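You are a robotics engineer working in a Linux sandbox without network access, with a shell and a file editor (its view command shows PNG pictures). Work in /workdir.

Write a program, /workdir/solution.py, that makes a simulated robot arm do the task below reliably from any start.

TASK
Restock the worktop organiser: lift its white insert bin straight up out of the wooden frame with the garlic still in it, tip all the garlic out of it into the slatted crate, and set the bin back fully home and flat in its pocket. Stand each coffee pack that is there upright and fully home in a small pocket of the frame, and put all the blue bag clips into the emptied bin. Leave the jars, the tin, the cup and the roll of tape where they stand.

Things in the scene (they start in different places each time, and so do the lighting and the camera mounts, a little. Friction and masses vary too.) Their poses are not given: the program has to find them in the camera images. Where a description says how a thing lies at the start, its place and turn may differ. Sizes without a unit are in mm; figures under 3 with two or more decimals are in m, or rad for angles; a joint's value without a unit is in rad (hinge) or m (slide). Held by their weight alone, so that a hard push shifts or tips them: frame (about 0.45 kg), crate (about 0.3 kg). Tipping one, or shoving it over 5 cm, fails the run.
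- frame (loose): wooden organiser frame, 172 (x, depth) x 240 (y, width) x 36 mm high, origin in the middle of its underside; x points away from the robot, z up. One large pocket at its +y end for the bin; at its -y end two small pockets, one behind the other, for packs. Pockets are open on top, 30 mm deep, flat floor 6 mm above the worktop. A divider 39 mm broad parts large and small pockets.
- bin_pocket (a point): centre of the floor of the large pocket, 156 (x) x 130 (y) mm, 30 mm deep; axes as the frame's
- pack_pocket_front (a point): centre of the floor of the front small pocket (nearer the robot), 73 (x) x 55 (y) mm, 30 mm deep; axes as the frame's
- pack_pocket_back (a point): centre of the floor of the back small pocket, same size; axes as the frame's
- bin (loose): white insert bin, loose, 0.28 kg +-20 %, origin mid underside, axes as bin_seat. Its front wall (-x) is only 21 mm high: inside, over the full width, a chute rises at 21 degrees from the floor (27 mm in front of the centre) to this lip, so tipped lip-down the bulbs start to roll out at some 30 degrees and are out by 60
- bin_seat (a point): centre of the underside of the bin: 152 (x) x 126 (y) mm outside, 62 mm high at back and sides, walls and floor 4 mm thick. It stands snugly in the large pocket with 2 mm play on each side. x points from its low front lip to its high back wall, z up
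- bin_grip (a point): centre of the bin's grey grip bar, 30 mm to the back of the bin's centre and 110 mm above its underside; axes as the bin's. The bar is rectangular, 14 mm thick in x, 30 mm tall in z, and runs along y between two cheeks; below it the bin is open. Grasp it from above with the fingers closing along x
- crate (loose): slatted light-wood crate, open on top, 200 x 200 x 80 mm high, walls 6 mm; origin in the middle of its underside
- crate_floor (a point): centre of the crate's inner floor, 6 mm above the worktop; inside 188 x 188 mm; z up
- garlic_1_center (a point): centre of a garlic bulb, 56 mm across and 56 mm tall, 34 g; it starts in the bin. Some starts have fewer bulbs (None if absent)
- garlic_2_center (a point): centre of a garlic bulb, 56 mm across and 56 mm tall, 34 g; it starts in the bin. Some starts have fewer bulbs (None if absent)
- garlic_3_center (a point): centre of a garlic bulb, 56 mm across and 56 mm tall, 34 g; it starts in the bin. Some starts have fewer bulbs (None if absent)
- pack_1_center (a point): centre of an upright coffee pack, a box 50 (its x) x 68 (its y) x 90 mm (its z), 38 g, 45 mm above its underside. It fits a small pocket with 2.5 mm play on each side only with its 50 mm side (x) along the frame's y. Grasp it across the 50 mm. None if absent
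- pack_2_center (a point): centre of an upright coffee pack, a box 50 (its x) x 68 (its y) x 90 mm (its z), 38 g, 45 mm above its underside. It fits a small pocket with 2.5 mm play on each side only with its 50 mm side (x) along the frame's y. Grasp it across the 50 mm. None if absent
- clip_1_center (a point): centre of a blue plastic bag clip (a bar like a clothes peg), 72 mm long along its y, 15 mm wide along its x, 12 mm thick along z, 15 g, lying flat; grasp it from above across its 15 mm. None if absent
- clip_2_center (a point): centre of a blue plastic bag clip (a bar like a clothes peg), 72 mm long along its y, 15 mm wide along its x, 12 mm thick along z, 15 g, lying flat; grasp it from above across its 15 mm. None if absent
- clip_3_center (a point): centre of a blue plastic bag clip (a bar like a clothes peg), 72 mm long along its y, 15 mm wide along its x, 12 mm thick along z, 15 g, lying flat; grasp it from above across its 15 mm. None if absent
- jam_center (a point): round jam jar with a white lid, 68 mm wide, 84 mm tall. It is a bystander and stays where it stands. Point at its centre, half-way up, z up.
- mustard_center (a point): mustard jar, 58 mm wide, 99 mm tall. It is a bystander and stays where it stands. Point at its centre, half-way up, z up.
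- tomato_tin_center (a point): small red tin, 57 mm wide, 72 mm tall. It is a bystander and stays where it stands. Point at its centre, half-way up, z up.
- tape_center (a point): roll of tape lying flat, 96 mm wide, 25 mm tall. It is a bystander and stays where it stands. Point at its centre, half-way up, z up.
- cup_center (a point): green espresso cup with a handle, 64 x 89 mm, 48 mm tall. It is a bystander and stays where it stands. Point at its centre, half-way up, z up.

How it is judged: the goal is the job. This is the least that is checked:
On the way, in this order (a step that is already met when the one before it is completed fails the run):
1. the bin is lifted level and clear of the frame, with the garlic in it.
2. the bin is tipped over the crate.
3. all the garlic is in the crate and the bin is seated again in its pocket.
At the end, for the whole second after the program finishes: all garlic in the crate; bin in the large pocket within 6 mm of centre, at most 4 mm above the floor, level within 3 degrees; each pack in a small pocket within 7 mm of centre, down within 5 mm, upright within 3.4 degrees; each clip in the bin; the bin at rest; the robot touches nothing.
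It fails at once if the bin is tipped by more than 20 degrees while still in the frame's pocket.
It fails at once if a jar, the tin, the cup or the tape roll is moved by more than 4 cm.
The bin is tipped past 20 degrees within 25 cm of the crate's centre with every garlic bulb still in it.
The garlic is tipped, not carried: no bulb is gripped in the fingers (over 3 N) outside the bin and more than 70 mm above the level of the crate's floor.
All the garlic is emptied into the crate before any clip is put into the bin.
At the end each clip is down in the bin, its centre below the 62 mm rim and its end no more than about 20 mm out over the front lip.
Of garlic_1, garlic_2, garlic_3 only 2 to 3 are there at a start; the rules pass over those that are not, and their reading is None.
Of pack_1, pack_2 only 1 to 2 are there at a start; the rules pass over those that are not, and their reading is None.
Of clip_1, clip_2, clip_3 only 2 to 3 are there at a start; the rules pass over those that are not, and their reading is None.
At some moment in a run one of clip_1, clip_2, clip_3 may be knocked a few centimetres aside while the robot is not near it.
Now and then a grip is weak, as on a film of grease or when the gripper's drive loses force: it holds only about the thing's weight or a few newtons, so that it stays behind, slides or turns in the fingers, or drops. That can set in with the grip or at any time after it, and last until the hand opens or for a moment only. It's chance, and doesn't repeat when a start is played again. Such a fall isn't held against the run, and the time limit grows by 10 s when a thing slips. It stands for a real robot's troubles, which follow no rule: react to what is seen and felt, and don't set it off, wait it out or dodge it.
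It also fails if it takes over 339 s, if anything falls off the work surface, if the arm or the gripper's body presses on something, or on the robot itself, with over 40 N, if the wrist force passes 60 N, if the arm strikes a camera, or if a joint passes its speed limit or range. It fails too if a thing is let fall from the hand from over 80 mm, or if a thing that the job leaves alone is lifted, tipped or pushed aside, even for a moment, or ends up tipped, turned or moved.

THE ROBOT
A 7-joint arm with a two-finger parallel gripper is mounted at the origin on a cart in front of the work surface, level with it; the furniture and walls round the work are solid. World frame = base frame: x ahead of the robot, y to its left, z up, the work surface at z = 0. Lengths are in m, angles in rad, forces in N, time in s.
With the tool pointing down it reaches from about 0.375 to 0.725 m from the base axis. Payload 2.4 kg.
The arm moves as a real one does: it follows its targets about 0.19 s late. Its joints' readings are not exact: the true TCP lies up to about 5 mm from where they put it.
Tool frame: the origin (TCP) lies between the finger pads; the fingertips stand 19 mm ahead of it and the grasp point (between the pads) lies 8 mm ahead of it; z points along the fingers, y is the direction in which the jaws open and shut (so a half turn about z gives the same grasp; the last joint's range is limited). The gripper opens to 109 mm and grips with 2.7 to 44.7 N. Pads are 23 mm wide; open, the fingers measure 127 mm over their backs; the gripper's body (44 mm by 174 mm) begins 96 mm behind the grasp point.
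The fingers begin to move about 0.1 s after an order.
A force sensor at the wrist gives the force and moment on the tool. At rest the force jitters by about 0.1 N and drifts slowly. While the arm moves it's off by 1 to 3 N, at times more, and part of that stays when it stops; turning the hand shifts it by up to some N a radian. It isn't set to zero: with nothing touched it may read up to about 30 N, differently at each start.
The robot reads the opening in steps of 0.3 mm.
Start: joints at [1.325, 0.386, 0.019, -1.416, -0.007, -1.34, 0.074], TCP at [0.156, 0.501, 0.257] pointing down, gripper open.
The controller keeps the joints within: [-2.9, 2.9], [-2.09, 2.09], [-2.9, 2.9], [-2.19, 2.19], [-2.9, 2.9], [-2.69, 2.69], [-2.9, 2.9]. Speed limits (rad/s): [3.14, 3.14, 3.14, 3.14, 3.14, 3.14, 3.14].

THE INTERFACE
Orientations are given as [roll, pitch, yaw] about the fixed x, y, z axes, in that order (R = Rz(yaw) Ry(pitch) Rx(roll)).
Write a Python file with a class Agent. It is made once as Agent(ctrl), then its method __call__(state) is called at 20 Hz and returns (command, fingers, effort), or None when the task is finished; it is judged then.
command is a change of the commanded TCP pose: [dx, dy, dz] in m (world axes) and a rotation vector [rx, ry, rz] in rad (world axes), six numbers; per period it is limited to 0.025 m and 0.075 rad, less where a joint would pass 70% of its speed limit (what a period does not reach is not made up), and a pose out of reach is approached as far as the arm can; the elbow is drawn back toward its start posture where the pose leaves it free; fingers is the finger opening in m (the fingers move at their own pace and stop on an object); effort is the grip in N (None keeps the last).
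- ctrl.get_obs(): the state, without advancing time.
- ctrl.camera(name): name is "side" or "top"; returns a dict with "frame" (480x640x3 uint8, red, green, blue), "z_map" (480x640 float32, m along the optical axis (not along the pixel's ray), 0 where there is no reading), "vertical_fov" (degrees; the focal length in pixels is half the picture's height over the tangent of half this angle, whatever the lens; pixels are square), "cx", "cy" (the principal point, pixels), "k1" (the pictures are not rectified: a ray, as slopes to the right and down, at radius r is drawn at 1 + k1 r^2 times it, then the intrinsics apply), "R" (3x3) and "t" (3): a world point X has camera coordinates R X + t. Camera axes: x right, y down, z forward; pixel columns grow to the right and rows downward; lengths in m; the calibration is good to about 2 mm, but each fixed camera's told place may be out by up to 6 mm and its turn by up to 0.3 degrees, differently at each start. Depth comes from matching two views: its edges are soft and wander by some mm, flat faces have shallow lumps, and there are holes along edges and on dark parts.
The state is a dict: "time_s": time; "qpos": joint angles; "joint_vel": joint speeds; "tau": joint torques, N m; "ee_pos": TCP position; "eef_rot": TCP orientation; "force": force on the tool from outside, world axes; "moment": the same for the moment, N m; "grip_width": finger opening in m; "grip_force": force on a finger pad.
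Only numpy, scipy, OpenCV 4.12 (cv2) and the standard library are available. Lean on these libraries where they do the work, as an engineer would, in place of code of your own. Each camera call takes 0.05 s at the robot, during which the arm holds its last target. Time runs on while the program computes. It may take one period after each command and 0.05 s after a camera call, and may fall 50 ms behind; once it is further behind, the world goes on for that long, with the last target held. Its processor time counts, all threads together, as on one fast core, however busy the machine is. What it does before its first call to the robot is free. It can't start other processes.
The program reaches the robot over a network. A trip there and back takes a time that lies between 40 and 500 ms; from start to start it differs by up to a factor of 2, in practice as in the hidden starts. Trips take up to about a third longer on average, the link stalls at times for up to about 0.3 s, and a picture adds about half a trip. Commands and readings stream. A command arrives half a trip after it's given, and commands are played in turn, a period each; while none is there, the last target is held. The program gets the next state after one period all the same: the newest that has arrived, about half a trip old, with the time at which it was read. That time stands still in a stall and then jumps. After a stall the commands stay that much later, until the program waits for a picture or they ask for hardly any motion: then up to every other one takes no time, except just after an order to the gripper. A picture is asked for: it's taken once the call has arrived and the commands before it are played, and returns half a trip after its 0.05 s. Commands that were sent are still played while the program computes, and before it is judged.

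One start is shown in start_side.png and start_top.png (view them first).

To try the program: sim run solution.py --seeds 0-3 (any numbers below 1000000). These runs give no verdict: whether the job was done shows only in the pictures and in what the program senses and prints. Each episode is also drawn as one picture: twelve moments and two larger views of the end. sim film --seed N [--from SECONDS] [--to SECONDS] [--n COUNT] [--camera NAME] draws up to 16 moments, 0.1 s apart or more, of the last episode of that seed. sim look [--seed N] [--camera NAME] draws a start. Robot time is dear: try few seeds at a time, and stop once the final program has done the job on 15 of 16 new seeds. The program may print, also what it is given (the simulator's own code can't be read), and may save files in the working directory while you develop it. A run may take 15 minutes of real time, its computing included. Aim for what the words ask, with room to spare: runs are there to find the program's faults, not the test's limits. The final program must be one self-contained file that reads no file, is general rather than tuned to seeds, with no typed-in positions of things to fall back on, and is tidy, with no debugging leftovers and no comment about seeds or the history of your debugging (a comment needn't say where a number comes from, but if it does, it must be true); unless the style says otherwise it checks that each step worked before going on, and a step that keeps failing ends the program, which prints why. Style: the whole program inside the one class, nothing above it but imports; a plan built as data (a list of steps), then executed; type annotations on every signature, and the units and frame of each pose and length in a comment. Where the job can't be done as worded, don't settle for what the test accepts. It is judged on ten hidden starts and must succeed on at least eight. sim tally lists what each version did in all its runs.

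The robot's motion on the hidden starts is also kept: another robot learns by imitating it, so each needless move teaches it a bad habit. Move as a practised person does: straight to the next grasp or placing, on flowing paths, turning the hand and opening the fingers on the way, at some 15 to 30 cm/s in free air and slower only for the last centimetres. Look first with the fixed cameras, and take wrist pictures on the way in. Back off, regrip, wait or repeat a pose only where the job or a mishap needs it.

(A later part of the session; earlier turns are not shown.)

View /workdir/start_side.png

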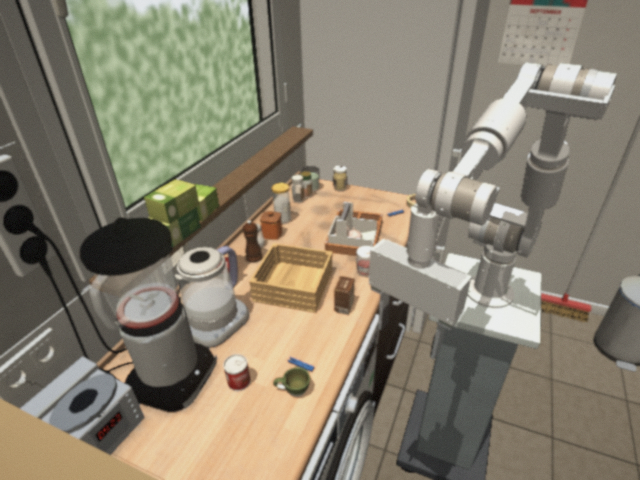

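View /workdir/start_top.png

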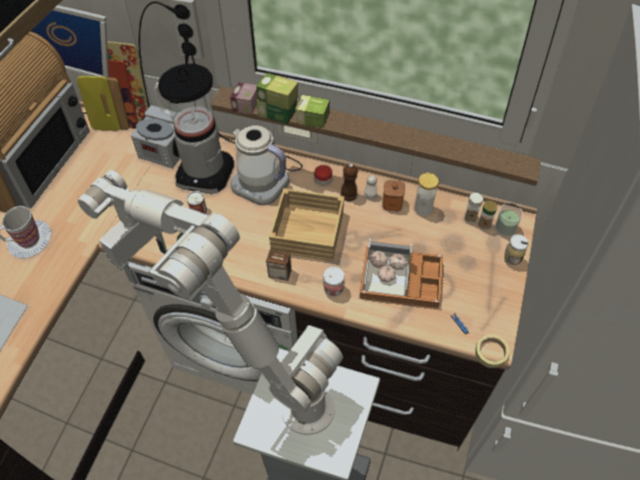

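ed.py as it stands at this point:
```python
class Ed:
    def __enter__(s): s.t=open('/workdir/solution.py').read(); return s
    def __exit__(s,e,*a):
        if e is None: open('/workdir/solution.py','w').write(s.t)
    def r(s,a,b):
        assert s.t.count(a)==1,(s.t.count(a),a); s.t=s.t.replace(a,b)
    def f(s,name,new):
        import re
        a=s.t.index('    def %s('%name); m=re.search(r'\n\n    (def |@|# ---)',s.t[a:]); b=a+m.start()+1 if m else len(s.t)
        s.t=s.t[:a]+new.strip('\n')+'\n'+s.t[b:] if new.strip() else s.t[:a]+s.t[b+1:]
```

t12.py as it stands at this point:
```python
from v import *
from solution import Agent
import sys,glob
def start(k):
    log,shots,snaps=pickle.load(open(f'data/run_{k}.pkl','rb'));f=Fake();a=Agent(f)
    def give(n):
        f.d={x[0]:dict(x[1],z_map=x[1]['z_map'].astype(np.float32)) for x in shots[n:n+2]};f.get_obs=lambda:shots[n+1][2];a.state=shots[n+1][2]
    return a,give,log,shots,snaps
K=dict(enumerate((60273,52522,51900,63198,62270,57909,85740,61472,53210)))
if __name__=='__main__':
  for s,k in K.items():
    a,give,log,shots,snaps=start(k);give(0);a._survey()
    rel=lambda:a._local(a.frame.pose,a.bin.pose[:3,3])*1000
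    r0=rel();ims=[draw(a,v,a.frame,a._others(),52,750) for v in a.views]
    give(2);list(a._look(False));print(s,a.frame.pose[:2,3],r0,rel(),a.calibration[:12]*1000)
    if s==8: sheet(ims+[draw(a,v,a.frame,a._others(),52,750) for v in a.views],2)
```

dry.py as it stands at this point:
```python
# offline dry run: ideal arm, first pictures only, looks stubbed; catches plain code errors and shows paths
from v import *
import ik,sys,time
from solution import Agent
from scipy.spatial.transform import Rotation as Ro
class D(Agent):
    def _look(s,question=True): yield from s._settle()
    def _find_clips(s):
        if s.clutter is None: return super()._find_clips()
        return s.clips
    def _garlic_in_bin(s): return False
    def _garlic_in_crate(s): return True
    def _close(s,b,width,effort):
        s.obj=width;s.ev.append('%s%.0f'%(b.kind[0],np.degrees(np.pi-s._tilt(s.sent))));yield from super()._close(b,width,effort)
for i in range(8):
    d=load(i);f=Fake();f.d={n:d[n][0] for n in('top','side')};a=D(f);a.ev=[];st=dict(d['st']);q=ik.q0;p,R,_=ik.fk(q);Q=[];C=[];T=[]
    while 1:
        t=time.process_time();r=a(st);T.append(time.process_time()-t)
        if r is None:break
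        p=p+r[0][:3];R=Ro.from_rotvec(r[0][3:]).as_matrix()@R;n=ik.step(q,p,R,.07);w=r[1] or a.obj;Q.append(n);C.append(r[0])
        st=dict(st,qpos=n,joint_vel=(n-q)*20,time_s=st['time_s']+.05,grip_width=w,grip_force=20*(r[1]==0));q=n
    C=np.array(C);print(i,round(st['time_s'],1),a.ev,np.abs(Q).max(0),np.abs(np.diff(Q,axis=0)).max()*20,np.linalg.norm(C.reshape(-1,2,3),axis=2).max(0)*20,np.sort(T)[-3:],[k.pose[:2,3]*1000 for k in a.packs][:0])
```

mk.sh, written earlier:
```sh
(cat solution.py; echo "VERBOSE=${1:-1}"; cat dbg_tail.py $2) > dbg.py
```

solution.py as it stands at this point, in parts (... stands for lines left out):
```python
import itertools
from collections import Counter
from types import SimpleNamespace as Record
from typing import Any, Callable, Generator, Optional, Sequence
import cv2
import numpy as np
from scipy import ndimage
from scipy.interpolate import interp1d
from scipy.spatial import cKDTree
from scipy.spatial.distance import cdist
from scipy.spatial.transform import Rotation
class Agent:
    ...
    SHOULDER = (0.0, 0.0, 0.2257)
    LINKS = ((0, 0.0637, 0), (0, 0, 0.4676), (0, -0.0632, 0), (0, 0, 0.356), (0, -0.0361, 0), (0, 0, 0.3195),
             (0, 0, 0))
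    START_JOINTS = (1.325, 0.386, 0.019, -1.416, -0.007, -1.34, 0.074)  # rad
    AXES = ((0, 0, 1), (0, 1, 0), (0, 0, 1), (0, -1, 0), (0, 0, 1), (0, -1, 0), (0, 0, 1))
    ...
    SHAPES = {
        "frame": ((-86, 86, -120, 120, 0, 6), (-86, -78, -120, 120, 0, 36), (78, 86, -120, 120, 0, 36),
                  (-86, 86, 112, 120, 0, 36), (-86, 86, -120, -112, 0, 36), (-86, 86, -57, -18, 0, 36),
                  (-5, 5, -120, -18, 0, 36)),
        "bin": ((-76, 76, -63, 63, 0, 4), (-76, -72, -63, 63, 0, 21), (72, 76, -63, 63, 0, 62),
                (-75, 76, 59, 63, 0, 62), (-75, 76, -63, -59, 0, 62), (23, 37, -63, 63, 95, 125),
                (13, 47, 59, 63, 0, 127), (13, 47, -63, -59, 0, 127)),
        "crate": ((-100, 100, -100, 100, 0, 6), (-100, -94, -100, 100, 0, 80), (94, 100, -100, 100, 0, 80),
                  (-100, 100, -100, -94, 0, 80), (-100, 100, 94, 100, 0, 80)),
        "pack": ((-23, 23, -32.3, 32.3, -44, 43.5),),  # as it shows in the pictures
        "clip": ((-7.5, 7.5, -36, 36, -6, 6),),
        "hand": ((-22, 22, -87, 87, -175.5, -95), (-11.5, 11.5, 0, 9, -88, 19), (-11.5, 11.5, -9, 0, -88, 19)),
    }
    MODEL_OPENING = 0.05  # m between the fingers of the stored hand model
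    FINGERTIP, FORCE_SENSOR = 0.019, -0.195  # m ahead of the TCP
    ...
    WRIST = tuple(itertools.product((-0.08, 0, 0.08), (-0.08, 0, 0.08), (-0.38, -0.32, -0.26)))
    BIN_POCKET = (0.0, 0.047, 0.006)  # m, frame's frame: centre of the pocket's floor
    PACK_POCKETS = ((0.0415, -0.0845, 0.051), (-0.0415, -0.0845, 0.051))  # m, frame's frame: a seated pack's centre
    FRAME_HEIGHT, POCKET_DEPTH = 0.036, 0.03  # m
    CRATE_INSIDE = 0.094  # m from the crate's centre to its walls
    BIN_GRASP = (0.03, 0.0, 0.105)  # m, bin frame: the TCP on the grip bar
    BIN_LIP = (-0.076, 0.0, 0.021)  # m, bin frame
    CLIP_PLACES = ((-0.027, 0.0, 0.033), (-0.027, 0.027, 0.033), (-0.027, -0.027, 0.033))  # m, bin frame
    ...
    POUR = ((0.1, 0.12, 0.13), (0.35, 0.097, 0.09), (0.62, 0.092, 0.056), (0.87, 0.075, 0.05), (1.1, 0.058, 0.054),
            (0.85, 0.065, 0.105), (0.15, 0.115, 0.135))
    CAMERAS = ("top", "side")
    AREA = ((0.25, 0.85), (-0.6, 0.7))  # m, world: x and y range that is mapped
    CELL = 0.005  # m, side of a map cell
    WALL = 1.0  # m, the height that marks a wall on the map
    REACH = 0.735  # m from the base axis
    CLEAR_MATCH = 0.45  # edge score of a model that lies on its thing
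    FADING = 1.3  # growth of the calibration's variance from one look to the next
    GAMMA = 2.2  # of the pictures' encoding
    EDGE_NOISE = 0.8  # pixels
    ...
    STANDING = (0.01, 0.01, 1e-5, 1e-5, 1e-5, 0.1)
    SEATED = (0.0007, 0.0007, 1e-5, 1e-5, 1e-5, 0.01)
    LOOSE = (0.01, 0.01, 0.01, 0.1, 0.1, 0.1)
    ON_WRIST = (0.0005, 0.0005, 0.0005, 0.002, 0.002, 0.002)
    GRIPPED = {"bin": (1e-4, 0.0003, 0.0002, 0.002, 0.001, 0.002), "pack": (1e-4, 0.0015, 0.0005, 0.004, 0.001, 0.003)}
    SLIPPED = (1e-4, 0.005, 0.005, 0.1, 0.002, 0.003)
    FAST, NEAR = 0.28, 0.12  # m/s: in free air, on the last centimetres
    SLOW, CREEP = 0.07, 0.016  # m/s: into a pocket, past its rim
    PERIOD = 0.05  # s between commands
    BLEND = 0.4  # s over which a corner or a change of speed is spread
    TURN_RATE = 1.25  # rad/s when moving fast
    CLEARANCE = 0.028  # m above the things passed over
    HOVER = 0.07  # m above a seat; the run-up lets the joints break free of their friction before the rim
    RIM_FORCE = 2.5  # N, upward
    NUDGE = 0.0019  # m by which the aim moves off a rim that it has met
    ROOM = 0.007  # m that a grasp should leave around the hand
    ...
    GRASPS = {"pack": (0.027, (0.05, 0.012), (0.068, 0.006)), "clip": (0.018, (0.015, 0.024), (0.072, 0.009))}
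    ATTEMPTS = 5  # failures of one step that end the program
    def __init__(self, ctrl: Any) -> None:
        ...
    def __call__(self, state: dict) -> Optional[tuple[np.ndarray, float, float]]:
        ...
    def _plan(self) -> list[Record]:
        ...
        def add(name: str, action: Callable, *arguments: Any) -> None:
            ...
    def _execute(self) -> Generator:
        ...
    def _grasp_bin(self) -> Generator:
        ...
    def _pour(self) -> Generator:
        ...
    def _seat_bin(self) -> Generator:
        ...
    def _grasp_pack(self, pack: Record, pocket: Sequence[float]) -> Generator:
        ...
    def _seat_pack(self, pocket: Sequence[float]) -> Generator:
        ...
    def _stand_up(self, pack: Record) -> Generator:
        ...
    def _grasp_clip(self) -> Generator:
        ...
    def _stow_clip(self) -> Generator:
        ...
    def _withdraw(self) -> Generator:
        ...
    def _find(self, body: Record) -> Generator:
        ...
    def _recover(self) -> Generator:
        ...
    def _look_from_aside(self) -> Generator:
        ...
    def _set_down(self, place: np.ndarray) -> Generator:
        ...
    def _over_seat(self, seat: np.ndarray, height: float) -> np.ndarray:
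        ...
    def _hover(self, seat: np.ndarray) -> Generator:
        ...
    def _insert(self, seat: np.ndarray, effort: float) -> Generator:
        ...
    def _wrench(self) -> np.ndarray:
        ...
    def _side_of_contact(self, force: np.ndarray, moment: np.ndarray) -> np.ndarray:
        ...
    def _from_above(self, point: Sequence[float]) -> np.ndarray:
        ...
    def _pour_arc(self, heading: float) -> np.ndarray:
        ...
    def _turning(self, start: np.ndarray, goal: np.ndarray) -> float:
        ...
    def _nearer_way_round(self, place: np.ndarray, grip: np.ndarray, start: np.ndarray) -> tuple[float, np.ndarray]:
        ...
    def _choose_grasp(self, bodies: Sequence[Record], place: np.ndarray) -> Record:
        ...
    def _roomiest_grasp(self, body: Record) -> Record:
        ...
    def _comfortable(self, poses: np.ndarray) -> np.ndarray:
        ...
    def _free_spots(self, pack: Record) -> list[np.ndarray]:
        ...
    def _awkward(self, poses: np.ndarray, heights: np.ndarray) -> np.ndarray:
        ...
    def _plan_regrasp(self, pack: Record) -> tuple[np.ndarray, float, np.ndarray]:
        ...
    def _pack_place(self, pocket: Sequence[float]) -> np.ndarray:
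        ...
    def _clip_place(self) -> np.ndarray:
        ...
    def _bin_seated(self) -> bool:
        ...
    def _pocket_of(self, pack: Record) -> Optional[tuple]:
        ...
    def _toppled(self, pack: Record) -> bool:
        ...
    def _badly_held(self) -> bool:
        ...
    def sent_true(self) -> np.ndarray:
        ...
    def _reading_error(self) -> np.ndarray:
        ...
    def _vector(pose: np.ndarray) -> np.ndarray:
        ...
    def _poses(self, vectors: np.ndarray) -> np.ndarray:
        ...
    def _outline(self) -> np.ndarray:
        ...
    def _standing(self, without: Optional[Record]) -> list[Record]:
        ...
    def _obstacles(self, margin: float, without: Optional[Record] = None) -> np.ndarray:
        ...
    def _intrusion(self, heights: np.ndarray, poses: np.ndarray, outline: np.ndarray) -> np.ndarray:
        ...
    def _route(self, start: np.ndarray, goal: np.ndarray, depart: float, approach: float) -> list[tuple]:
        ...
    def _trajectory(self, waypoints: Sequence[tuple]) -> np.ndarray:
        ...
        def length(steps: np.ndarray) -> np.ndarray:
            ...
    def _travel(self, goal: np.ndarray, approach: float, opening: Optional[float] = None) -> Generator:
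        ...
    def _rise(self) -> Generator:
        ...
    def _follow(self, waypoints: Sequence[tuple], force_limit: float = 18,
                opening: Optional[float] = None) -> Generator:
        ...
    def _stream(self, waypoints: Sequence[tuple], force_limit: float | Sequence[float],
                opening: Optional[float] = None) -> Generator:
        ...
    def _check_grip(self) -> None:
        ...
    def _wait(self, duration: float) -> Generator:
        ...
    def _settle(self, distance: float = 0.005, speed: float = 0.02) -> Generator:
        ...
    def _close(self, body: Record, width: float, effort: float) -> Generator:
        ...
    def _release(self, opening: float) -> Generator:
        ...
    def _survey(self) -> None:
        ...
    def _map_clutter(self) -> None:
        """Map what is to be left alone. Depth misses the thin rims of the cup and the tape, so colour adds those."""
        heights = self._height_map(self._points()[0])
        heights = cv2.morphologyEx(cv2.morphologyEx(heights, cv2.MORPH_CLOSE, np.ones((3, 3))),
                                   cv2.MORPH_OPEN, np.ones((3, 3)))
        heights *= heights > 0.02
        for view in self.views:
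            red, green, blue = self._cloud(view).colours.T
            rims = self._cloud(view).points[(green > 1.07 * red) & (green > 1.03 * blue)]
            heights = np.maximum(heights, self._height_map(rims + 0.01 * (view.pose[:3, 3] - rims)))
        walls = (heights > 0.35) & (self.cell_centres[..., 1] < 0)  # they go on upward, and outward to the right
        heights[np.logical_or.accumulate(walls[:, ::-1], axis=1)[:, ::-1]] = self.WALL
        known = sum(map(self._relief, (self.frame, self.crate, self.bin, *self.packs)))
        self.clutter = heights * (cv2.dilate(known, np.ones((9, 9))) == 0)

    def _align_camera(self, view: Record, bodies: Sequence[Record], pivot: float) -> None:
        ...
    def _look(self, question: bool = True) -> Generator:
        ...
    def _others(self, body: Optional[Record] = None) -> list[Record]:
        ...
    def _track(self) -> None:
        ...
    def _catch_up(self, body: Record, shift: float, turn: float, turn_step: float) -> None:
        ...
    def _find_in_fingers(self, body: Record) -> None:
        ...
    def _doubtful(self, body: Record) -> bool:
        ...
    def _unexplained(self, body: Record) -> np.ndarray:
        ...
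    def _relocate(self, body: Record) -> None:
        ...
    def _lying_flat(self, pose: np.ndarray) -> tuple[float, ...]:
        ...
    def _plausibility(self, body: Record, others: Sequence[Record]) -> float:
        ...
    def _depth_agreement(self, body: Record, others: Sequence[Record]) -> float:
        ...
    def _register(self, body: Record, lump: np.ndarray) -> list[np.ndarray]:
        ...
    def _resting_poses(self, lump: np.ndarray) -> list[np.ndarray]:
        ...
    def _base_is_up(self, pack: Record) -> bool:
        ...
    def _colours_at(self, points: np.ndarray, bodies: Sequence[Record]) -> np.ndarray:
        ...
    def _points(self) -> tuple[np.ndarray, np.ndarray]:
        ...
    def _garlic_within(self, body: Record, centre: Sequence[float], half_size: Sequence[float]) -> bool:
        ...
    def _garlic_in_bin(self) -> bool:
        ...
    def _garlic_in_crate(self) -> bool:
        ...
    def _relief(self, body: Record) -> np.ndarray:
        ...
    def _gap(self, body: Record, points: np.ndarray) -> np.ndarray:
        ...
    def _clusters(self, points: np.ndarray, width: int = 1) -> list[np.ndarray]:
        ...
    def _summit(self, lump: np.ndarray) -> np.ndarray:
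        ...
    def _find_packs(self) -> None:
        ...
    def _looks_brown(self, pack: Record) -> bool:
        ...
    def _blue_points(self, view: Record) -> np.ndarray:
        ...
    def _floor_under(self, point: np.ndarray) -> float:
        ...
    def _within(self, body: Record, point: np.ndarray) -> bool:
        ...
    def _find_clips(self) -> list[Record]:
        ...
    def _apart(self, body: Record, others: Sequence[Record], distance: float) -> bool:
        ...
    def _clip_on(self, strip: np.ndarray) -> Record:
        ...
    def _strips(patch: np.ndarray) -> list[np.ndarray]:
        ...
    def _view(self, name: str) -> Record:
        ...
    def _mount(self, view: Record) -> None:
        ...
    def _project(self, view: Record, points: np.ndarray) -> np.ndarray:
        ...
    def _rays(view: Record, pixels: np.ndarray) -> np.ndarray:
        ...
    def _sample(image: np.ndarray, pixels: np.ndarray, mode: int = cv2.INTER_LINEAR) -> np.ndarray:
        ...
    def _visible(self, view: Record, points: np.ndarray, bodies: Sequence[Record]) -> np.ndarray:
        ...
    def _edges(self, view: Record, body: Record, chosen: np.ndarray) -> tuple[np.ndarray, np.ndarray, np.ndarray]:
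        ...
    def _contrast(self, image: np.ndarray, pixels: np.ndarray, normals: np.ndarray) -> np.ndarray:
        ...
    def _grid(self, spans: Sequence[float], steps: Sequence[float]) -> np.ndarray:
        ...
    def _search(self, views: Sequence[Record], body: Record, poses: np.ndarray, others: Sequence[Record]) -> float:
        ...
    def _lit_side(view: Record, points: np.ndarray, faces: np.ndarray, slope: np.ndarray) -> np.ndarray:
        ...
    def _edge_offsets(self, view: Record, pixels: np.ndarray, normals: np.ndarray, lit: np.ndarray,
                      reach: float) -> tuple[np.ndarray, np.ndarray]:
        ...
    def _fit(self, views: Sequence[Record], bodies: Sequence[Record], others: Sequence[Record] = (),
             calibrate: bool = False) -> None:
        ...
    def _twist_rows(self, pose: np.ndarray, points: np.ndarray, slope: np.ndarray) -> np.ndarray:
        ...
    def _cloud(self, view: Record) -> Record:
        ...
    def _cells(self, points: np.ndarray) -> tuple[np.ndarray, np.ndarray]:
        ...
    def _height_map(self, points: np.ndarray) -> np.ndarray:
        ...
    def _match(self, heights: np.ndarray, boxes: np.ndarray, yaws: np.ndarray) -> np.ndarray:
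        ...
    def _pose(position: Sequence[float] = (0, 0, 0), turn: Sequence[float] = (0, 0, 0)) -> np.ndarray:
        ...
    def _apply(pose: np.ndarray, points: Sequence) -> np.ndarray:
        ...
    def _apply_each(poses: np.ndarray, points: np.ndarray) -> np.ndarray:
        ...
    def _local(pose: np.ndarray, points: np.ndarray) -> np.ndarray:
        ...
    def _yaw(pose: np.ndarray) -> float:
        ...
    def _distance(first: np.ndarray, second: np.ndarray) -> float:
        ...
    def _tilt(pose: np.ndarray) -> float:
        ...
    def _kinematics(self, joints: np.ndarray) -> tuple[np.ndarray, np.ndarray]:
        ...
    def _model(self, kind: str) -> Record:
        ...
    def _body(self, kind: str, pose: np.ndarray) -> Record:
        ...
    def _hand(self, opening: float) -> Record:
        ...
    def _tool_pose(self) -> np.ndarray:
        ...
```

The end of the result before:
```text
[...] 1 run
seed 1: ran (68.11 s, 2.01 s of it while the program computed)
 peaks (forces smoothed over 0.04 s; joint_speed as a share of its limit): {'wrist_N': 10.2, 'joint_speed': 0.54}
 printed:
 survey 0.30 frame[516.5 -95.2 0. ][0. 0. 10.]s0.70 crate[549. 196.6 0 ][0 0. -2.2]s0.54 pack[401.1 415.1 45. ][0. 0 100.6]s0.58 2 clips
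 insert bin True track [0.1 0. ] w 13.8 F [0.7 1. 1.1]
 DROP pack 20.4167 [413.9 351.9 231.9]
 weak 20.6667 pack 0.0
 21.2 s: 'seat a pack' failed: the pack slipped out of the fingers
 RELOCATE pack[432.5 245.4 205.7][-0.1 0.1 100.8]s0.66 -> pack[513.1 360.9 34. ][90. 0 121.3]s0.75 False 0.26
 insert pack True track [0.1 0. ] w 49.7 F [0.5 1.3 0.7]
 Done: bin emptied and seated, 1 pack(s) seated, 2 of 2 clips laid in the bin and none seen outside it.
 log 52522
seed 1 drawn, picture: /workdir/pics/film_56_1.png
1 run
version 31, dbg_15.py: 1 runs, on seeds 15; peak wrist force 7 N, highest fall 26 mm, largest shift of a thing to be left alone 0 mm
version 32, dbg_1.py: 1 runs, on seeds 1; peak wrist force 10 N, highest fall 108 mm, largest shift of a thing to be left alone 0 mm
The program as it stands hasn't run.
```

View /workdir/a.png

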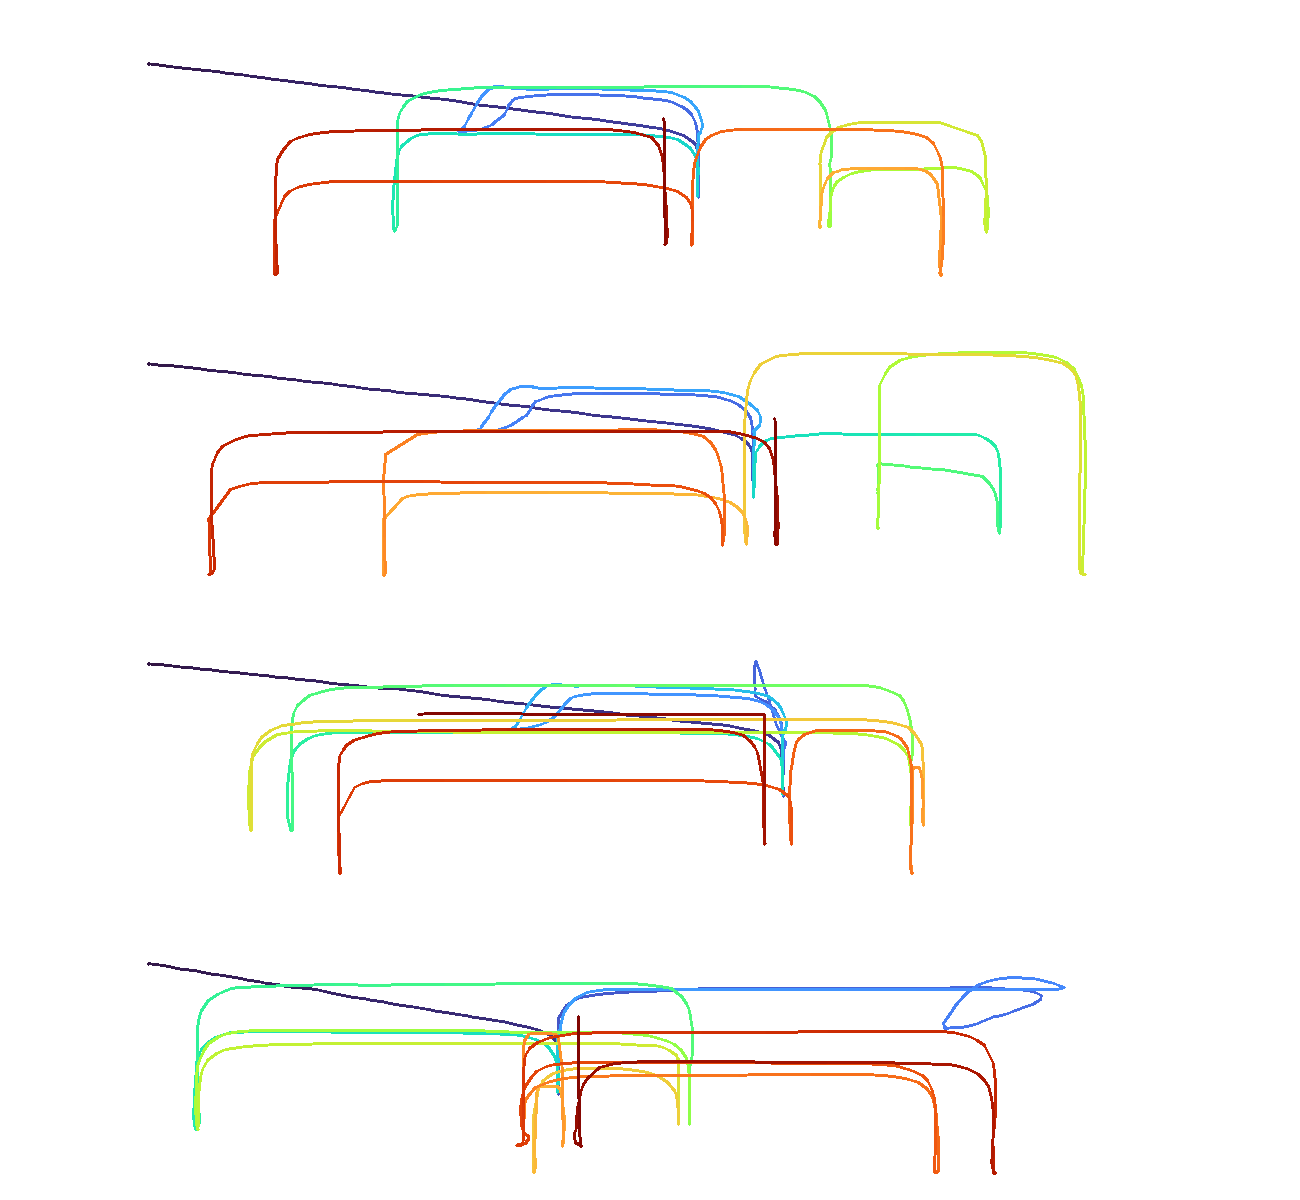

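```bash
cd /workdir && python3 - <<'EOF'
from ed import Ed
with Ed() as e:
    e.r("        heights[np.logical_or.accumulate","        heights[ndimage.binary_dilation(walls, iterations=3)] = 0.0\n        heights[np.logical_or.accumulate")
EOF
sh mk.sh 0; cat > t22.py <<'EOF'
from t12 import *
a,give,log,shots,snaps=start(59909);give(0);a._survey()
c=min(a.clips,key=lambda c:c.pose[1,3]);c.pose=a._pose((.536,-.44,.006),(0,0,np.radians(76.5)));g=a._choose_grasp([c],a._clip_place())
print(g.cost,[p[2,3] for p,_ in a._route(a._pack_place(a.PACK_POCKETS[1])@a._from_above((0,0,.027)),a._pose((0,0,.06))@g.pose,0,0)])
EOF
python3 t22.py; OMP_NUM_THREADS=1 python3 dry.py | grep -c Done
cat > ends.py <<'EOF'
import cv2,glob,sys,os,numpy as np
rows=[]
for s in sys.argv[1:]:
    im=cv2.imread(max(glob.glob(f'pics/film_*_{s}.png'),key=os.path.getmtime))
    r=np.hstack([cv2.resize(im[845:1015,130:480],(926,450),interpolation=cv2.INTER_CUBIC),cv2.resize(im[815:1075,730:1020],(502,450),interpolation=cv2.INTER_CUBIC)])
    cv2.putText(r,s,(5,25),0,.9,(0,255,255),2);rows.append(r)
cv2.imwrite('a.png',np.vstack(rows))
EOF
```

```text
0.0 [np.float64(0.13550004507311864), np.float64(0.13550004507311864), np.float64(0.08399999999999999), np.float64(0.08399999999999999)]
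8
```

```bash
cd /workdir && md5sum solution.py && sim run solution.py --seeds 100-103 && python3 ends.py 100 101 102 103; sim tally | tail -2
```

View /workdir/a.png

```text
0b805140cade91fcdad87726e2beb045  solution.py
seed 100: ran (32.92 s, 1.98 s of it while the program computed)
  peaks (forces smoothed over 0.04 s; joint_speed as a share of its limit): {'wrist_N': 39.36, 'joint_speed': 0.33}
  printed:
    17.1 s: 'seat the bin' failed: the bin caught on the pocket's rim
    20.7 s: 'seat the bin' failed: the bin caught on the pocket's rim
    24.2 s: 'seat the bin' failed: the bin caught on the pocket's rim
    27.9 s: 'seat the bin' failed: the bin caught on the pocket's rim
    31.5 s: 'seat the bin' failed: the bin caught on the pocket's rim
    Giving up: 'seat the bin' failed 5 times.
seed 101: ran (51.56 s, 0.84 s of it while the program computed)
  peaks (forces smoothed over 0.04 s; joint_speed as a share of its limit): {'wrist_N': 5.61, 'joint_speed': 0.52}
  printed:
    Done: bin emptied and seated, 1 pack(s) seated, 3 of 3 clips laid in the bin and none seen outside it.
seed 102: ran (68.22 s, 2.81 s of it while the program computed)
  peaks (forces smoothed over 0.04 s; joint_speed as a share of its limit): {'wrist_N': 19.83, 'joint_speed': 0.49}
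  printed:
    7.9 s: 'pour the garlic' failed: the bin slipped out of the fingers
    25.2 s: 'seat the bin' failed: the bin caught on the pocket's rim
    29.4 s: 'seat the bin' failed: the bin caught on the pocket's rim
    Done: bin emptied and seated, 1 pack(s) seated, 3 of 3 clips laid in the bin and none seen outside it.
seed 103: ran (56.6 s, 1.03 s of it while the program computed)
  peaks (forces smoothed over 0.04 s; joint_speed as a share of its limit): {'wrist_N': 7.24, 'joint_speed': 0.55}
  printed:
    Done: bin emptied and seated, 2 pack(s) seated, 2 of 2 clips laid in the bin and none seen outside it.
seed 100 drawn, picture: /workdir/pics/film_61_100.png
seed 101 drawn, picture: /workdir/pics/film_61_101.png
seed 102 drawn, picture: /workdir/pics/film_61_102.png
seed 103 drawn, picture: /workdir/pics/film_61_103.png
4 run
version 32, dbg_1.py: 1 runs, on seeds 1; peak wrist force 10 N, highest fall 108 mm, largest shift of a thing to be left alone 0 mm
version 33, solution.py as it stands: 4 runs, on seeds 100-103; peak wrist force 39 N, highest fall 64 mm, largest shift of a thing to be left alone 0 mm
```

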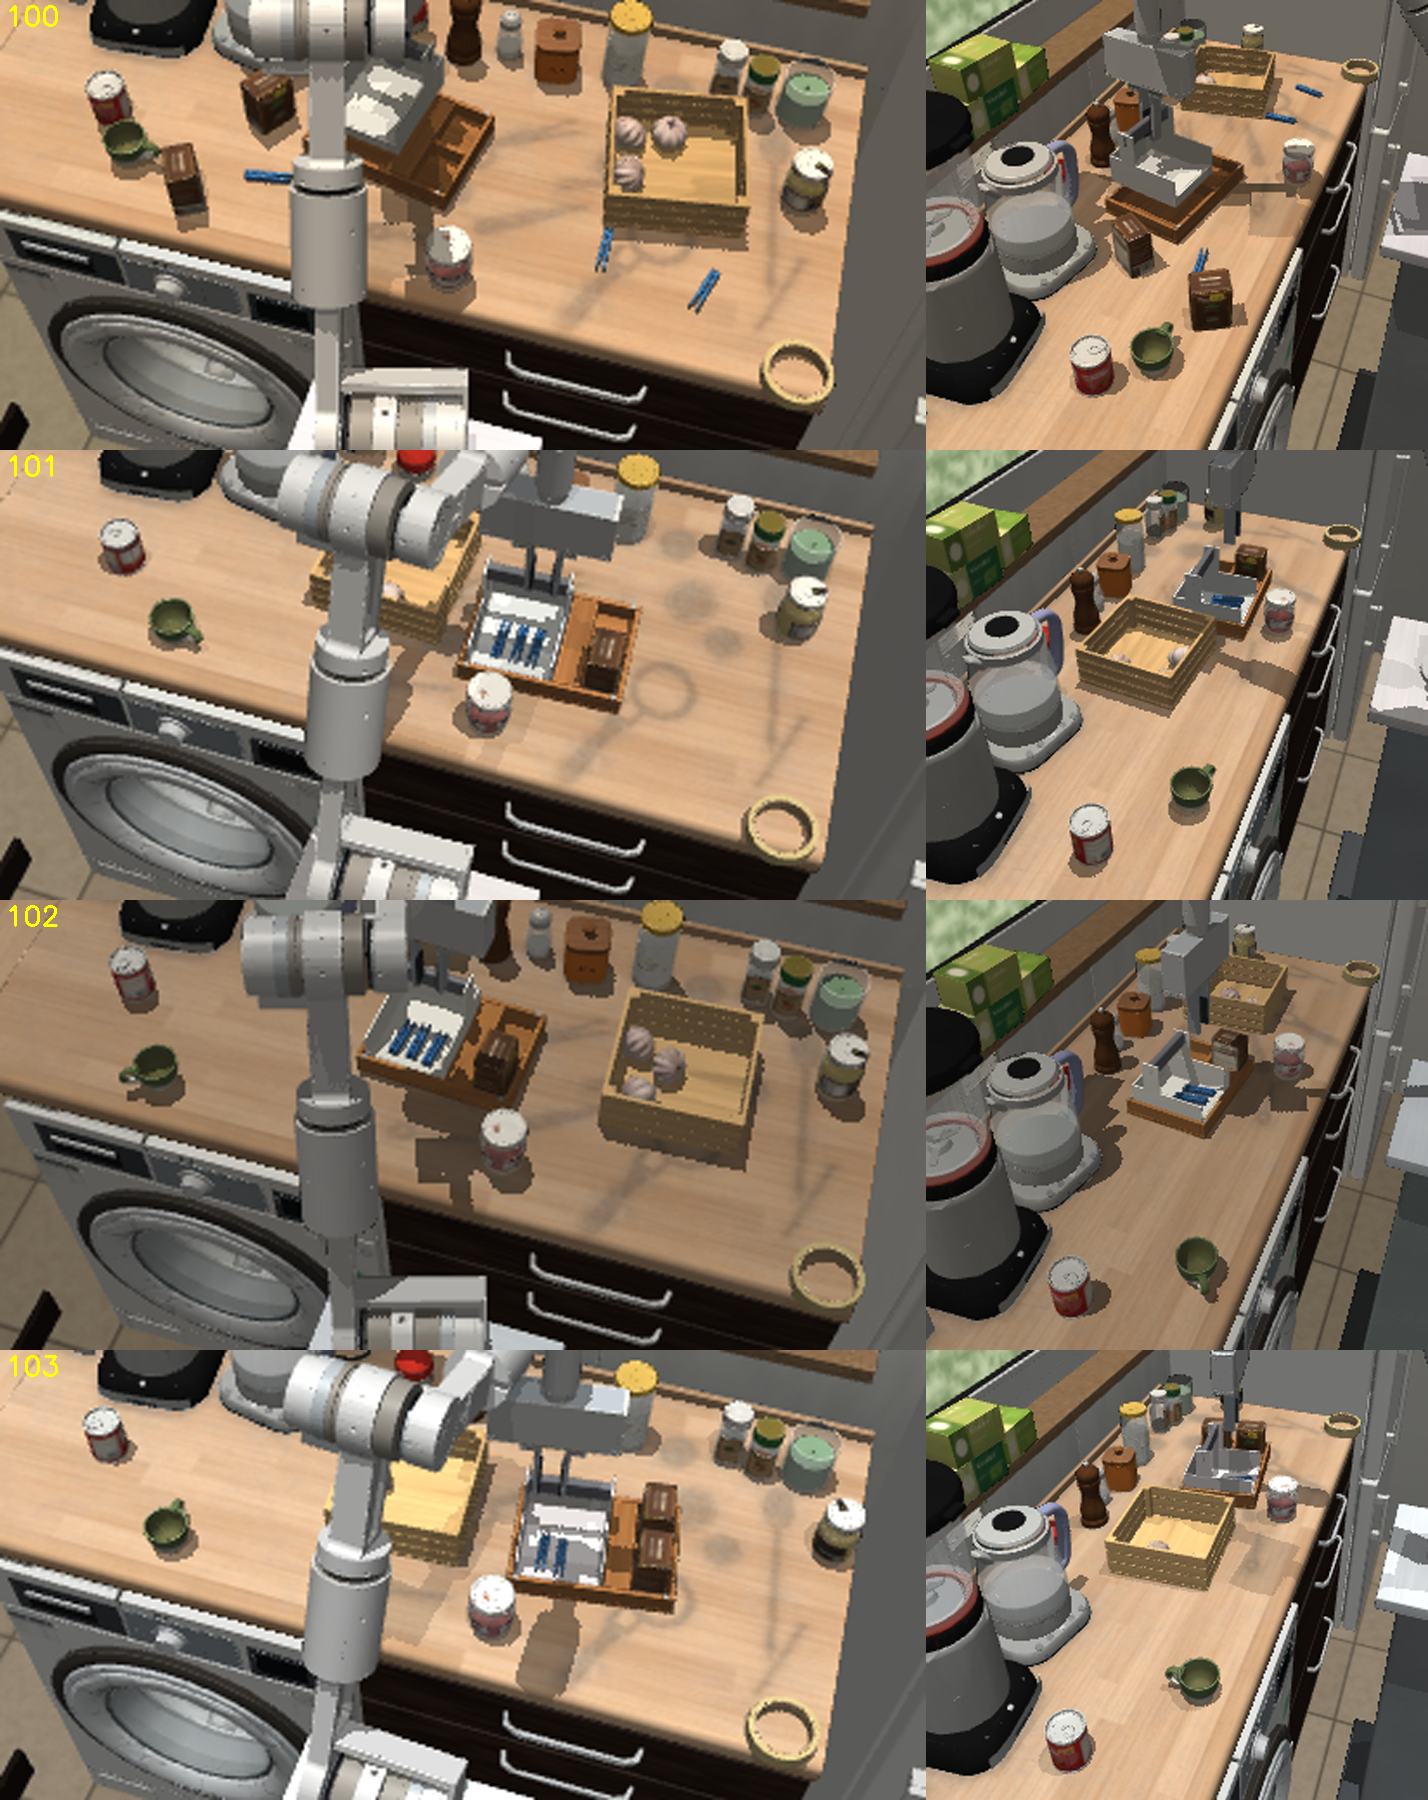

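```bash
cd /workdir && for r in "0 7" "7.4 15" "15.6 17.2" "19 32"; do set -- $r; sim film --seed 100 --from $1 --to $2 --n 4 --camera side; done | awk '{print $2}' > l.txt; python3 - <<'EOF'
import cv2,numpy as np
R=[]
for f in open('l.txt').read().split():
    im=cv2.imread(f);print(im.shape);H,W=im.shape[:2];n=4 if H<300 else 2;w=W//n;h=w*3//4
    T=[im[r:r+h,c:c+w] for r in range(0,H,h) for c in range(0,W,w)][:4]
    R.append(np.hstack([cv2.resize(t[int(.33*h):int(.66*h),int(.3*w):int(.55*w)],(380,380),interpolation=cv2.INTER_CUBIC) for t in T]))
cv2.imwrite('a.png',np.vstack(R))
EOF
cat > x_w.py <<'EOF'
Dbg=Agent
class Agent(Dbg):
    ATTEMPTS=3
    def _side_of_contact(s,f,m):
        r=super()._side_of_contact(f,m);print('   wrench',f,m*100,r,s.nudge*1000,s._tool_pose()[2,3]);return r
    def _plan(s): return [p for p in super()._plan() if p.name.endswith(('the bin','garlic')) and 'clip' not in p.name]
EOF
sh mk.sh 1 x_w.py; sim run dbg.py --seeds 100,102 | sed 's/\[ */[/g; s/  */ /g; s/-0\. /0 /g'
```

View /workdir/a.png

```text
(900, 1200, 3)
(900, 1200, 3)
(900, 1200, 3)
(900, 1200, 3)
seed 100: ran (25.77 s, 1.43 s of it while the program computed)
 peaks (forces smoothed over 0.04 s; joint_speed as a share of its limit): {'wrist_N': 37.56, 'joint_speed': 0.33}
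 printed:
 survey 0.30 frame[554.5 152.1 0. ][0. 0. -11.4]s0.52 crate[614.3 -241.5 0 ][0. 0. 9.5]s0.60 pack[375.3 424.1 45. ][0. 0. 119.3]s0.85 5 clips
 look 4.0 frame[558.1 149.7 0. ][0. 0. -11.2]s0.49 bin*[1.8 48.2 6. ][0 0 1.2]s0.53 pack[373.2 431.6 45. ][0. 0. 120.4]s0.54 clips 5 err [0. -3.2 6.7] dgrip 
 close 5.8 bin*[1.8 48.2 6. ][0 0 1.2]s0.53 w 13.3 g 40.0 [-2.1 -0.6 6.5] tilt 0.01
 look 10.5 frame[558.3 148.3 0. ][0 0. -10.9]s0.45 bin[622.4 -313. 118. ][0.1 -63.2 -93.7]s0.75 pack[372.4 430.7 45. ][0. 0. 119.8]s0.61 pack[556.5 350.9 45. ][0 0 55.5]s0.64 clips 4 err [-1.7 -2.2 8.3] dgrip [10.6 0 -11.6]
 look 14.6 frame[558.7 147.5 0. ][0 0. -10.9]s0.37 bin*[-2.6 47.7 77.2][-0.1 0.1 0.1]s0.63 pack[372.3 429.9 45. ][0. 0. 119.7]s0.60 pack[555.3 351.7 45. ][0 0. 54.6]s0.50 clips 4 err [-1.4 -3.4 8.5] dgrip [0.2 0 0. ]
 insert bin False track [0.3 0.1] w 13.0 F [1.4 0.8 8.6]
 wrench [-8.8 0.3 37.9] [-6. 183.4 -2.5] [1. -0.2 0 ] [0. 0. 0.] 0.14208608857956512
 17.1 s: 'seat the bin' failed: the bin caught on the pocket's rim
 look 18.0 frame[563.4 146.3 0. ][0 0. -10.]s0.54 bin*[-4.5 48.1 77. ][-0.6 -0.1 -0.9]s0.68 pack[372.3 429.9 45. ][0. 0. 119.8]s0.61 pack[555.3 351.9 45. ][0 0. 54.8]s0.58 clips 4 err [-1.9 -2.9 9.4] dgrip [0.4 0 0.3]
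 insert bin False track [0.8 -1.3] w 13.0 F [1.3 1.8 10.9]
 wrench [-9.9 -0.5 38.4] [-11.7 188.4 0 ] [1. -0.1 0 ] [-1.9 0.4 0. ] 0.14270666974657342
 20.7 s: 'seat the bin' failed: the bin caught on the pocket's rim
 look 21.6 frame[564.8 145.7 0 ][0. 0. -10.]s0.57 bin*[-1.8 47. 76.8][-0.6 0 0.1]s0.70 pack[372.5 429.8 45. ][0. 0. 119.8]s0.62 pack[555.4 352.1 45. ][0 0. 54.9]s0.57 clips 4 err [-2.1 -2.6 10.1] dgrip [-0.7 0 -0.1]
 insert bin False track [0.4 1.2] w 13.0 F [1.1 1. 13.1]
 wrench [-10. -0.2 39.9] [12. 189.4 -1.7] [1. -0.2 0 ] [-3.7 0.7 0. ] 0.14290569015995613
 24.3 s: 'seat the bin' failed: the bin caught on the pocket's rim
 Giving up: 'seat the bin' failed 3 times.
 log 79432
seed 102: ran (19.2 s, 0.72 s of it while the program computed)
 peaks (forces smoothed over 0.04 s; joint_speed as a share of its limit): {'wrist_N': 6.72, 'joint_speed': 0.34}
 printed:
 survey 0.28 frame[556.3 123.2 0. ][0. 0. -5.7]s0.59 crate[588.7 -217.2 0. ][0. 0. 1.5]s0.69 pack[367.9 429.6 45. ][0. 0. 101.9]s0.66 3 clips
 look 3.9 frame[558.5 123.3 0. ][0. 0. -5.2]s0.62 bin*[0.7 46.3 6. ][0 0 0.9]s0.65 pack[369.3 429.5 45. ][0. 0. 103.]s0.69 clips 3 err [0.1 -1.7 -1.2] dgrip 
 close 5.7 bin*[0.7 46.3 6. ][0 0 0.9]s0.65 w 13.8 g 40.0 [-0.1 -1. 1.4] tilt 0.00
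 look 10.7 frame[558.6 123.1 0. ][0. 0. -4.6]s0.61 bin[585.6 -302.7 110.5][-0.2 -62.9 -92.1]s0.79 pack[368.7 429.2 45. ][0. 0. 103.1]s0.70 clips 3 err [-1.8 -1.9 -2. ] dgrip [-0.1 0 0 ]
 look 14.8 frame[559. 123.2 0. ][0. 0. -4.4]s0.62 bin*[-0.8 46.1 76.1][-0.1 0. -0.1]s0.64 pack[368.9 429.3 45. ][0. 0 103.]s0.70 clips 3 err [-0.5 -1.5 -1. ] dgrip [-0.1 0 0 ]
 insert bin True track [0.1 0.1] w 13.8 F [0.9 1.1 0.9]
 Done: bin emptied and seated, 1 pack(s) seated, 0 of 3 clips laid in the bin and none seen outside it.
 log 43470
seed 100 drawn, picture: /workdir/pics/film_63_100.png
seed 102 drawn, picture: /workdir/pics/film_63_102.png
2 run
```

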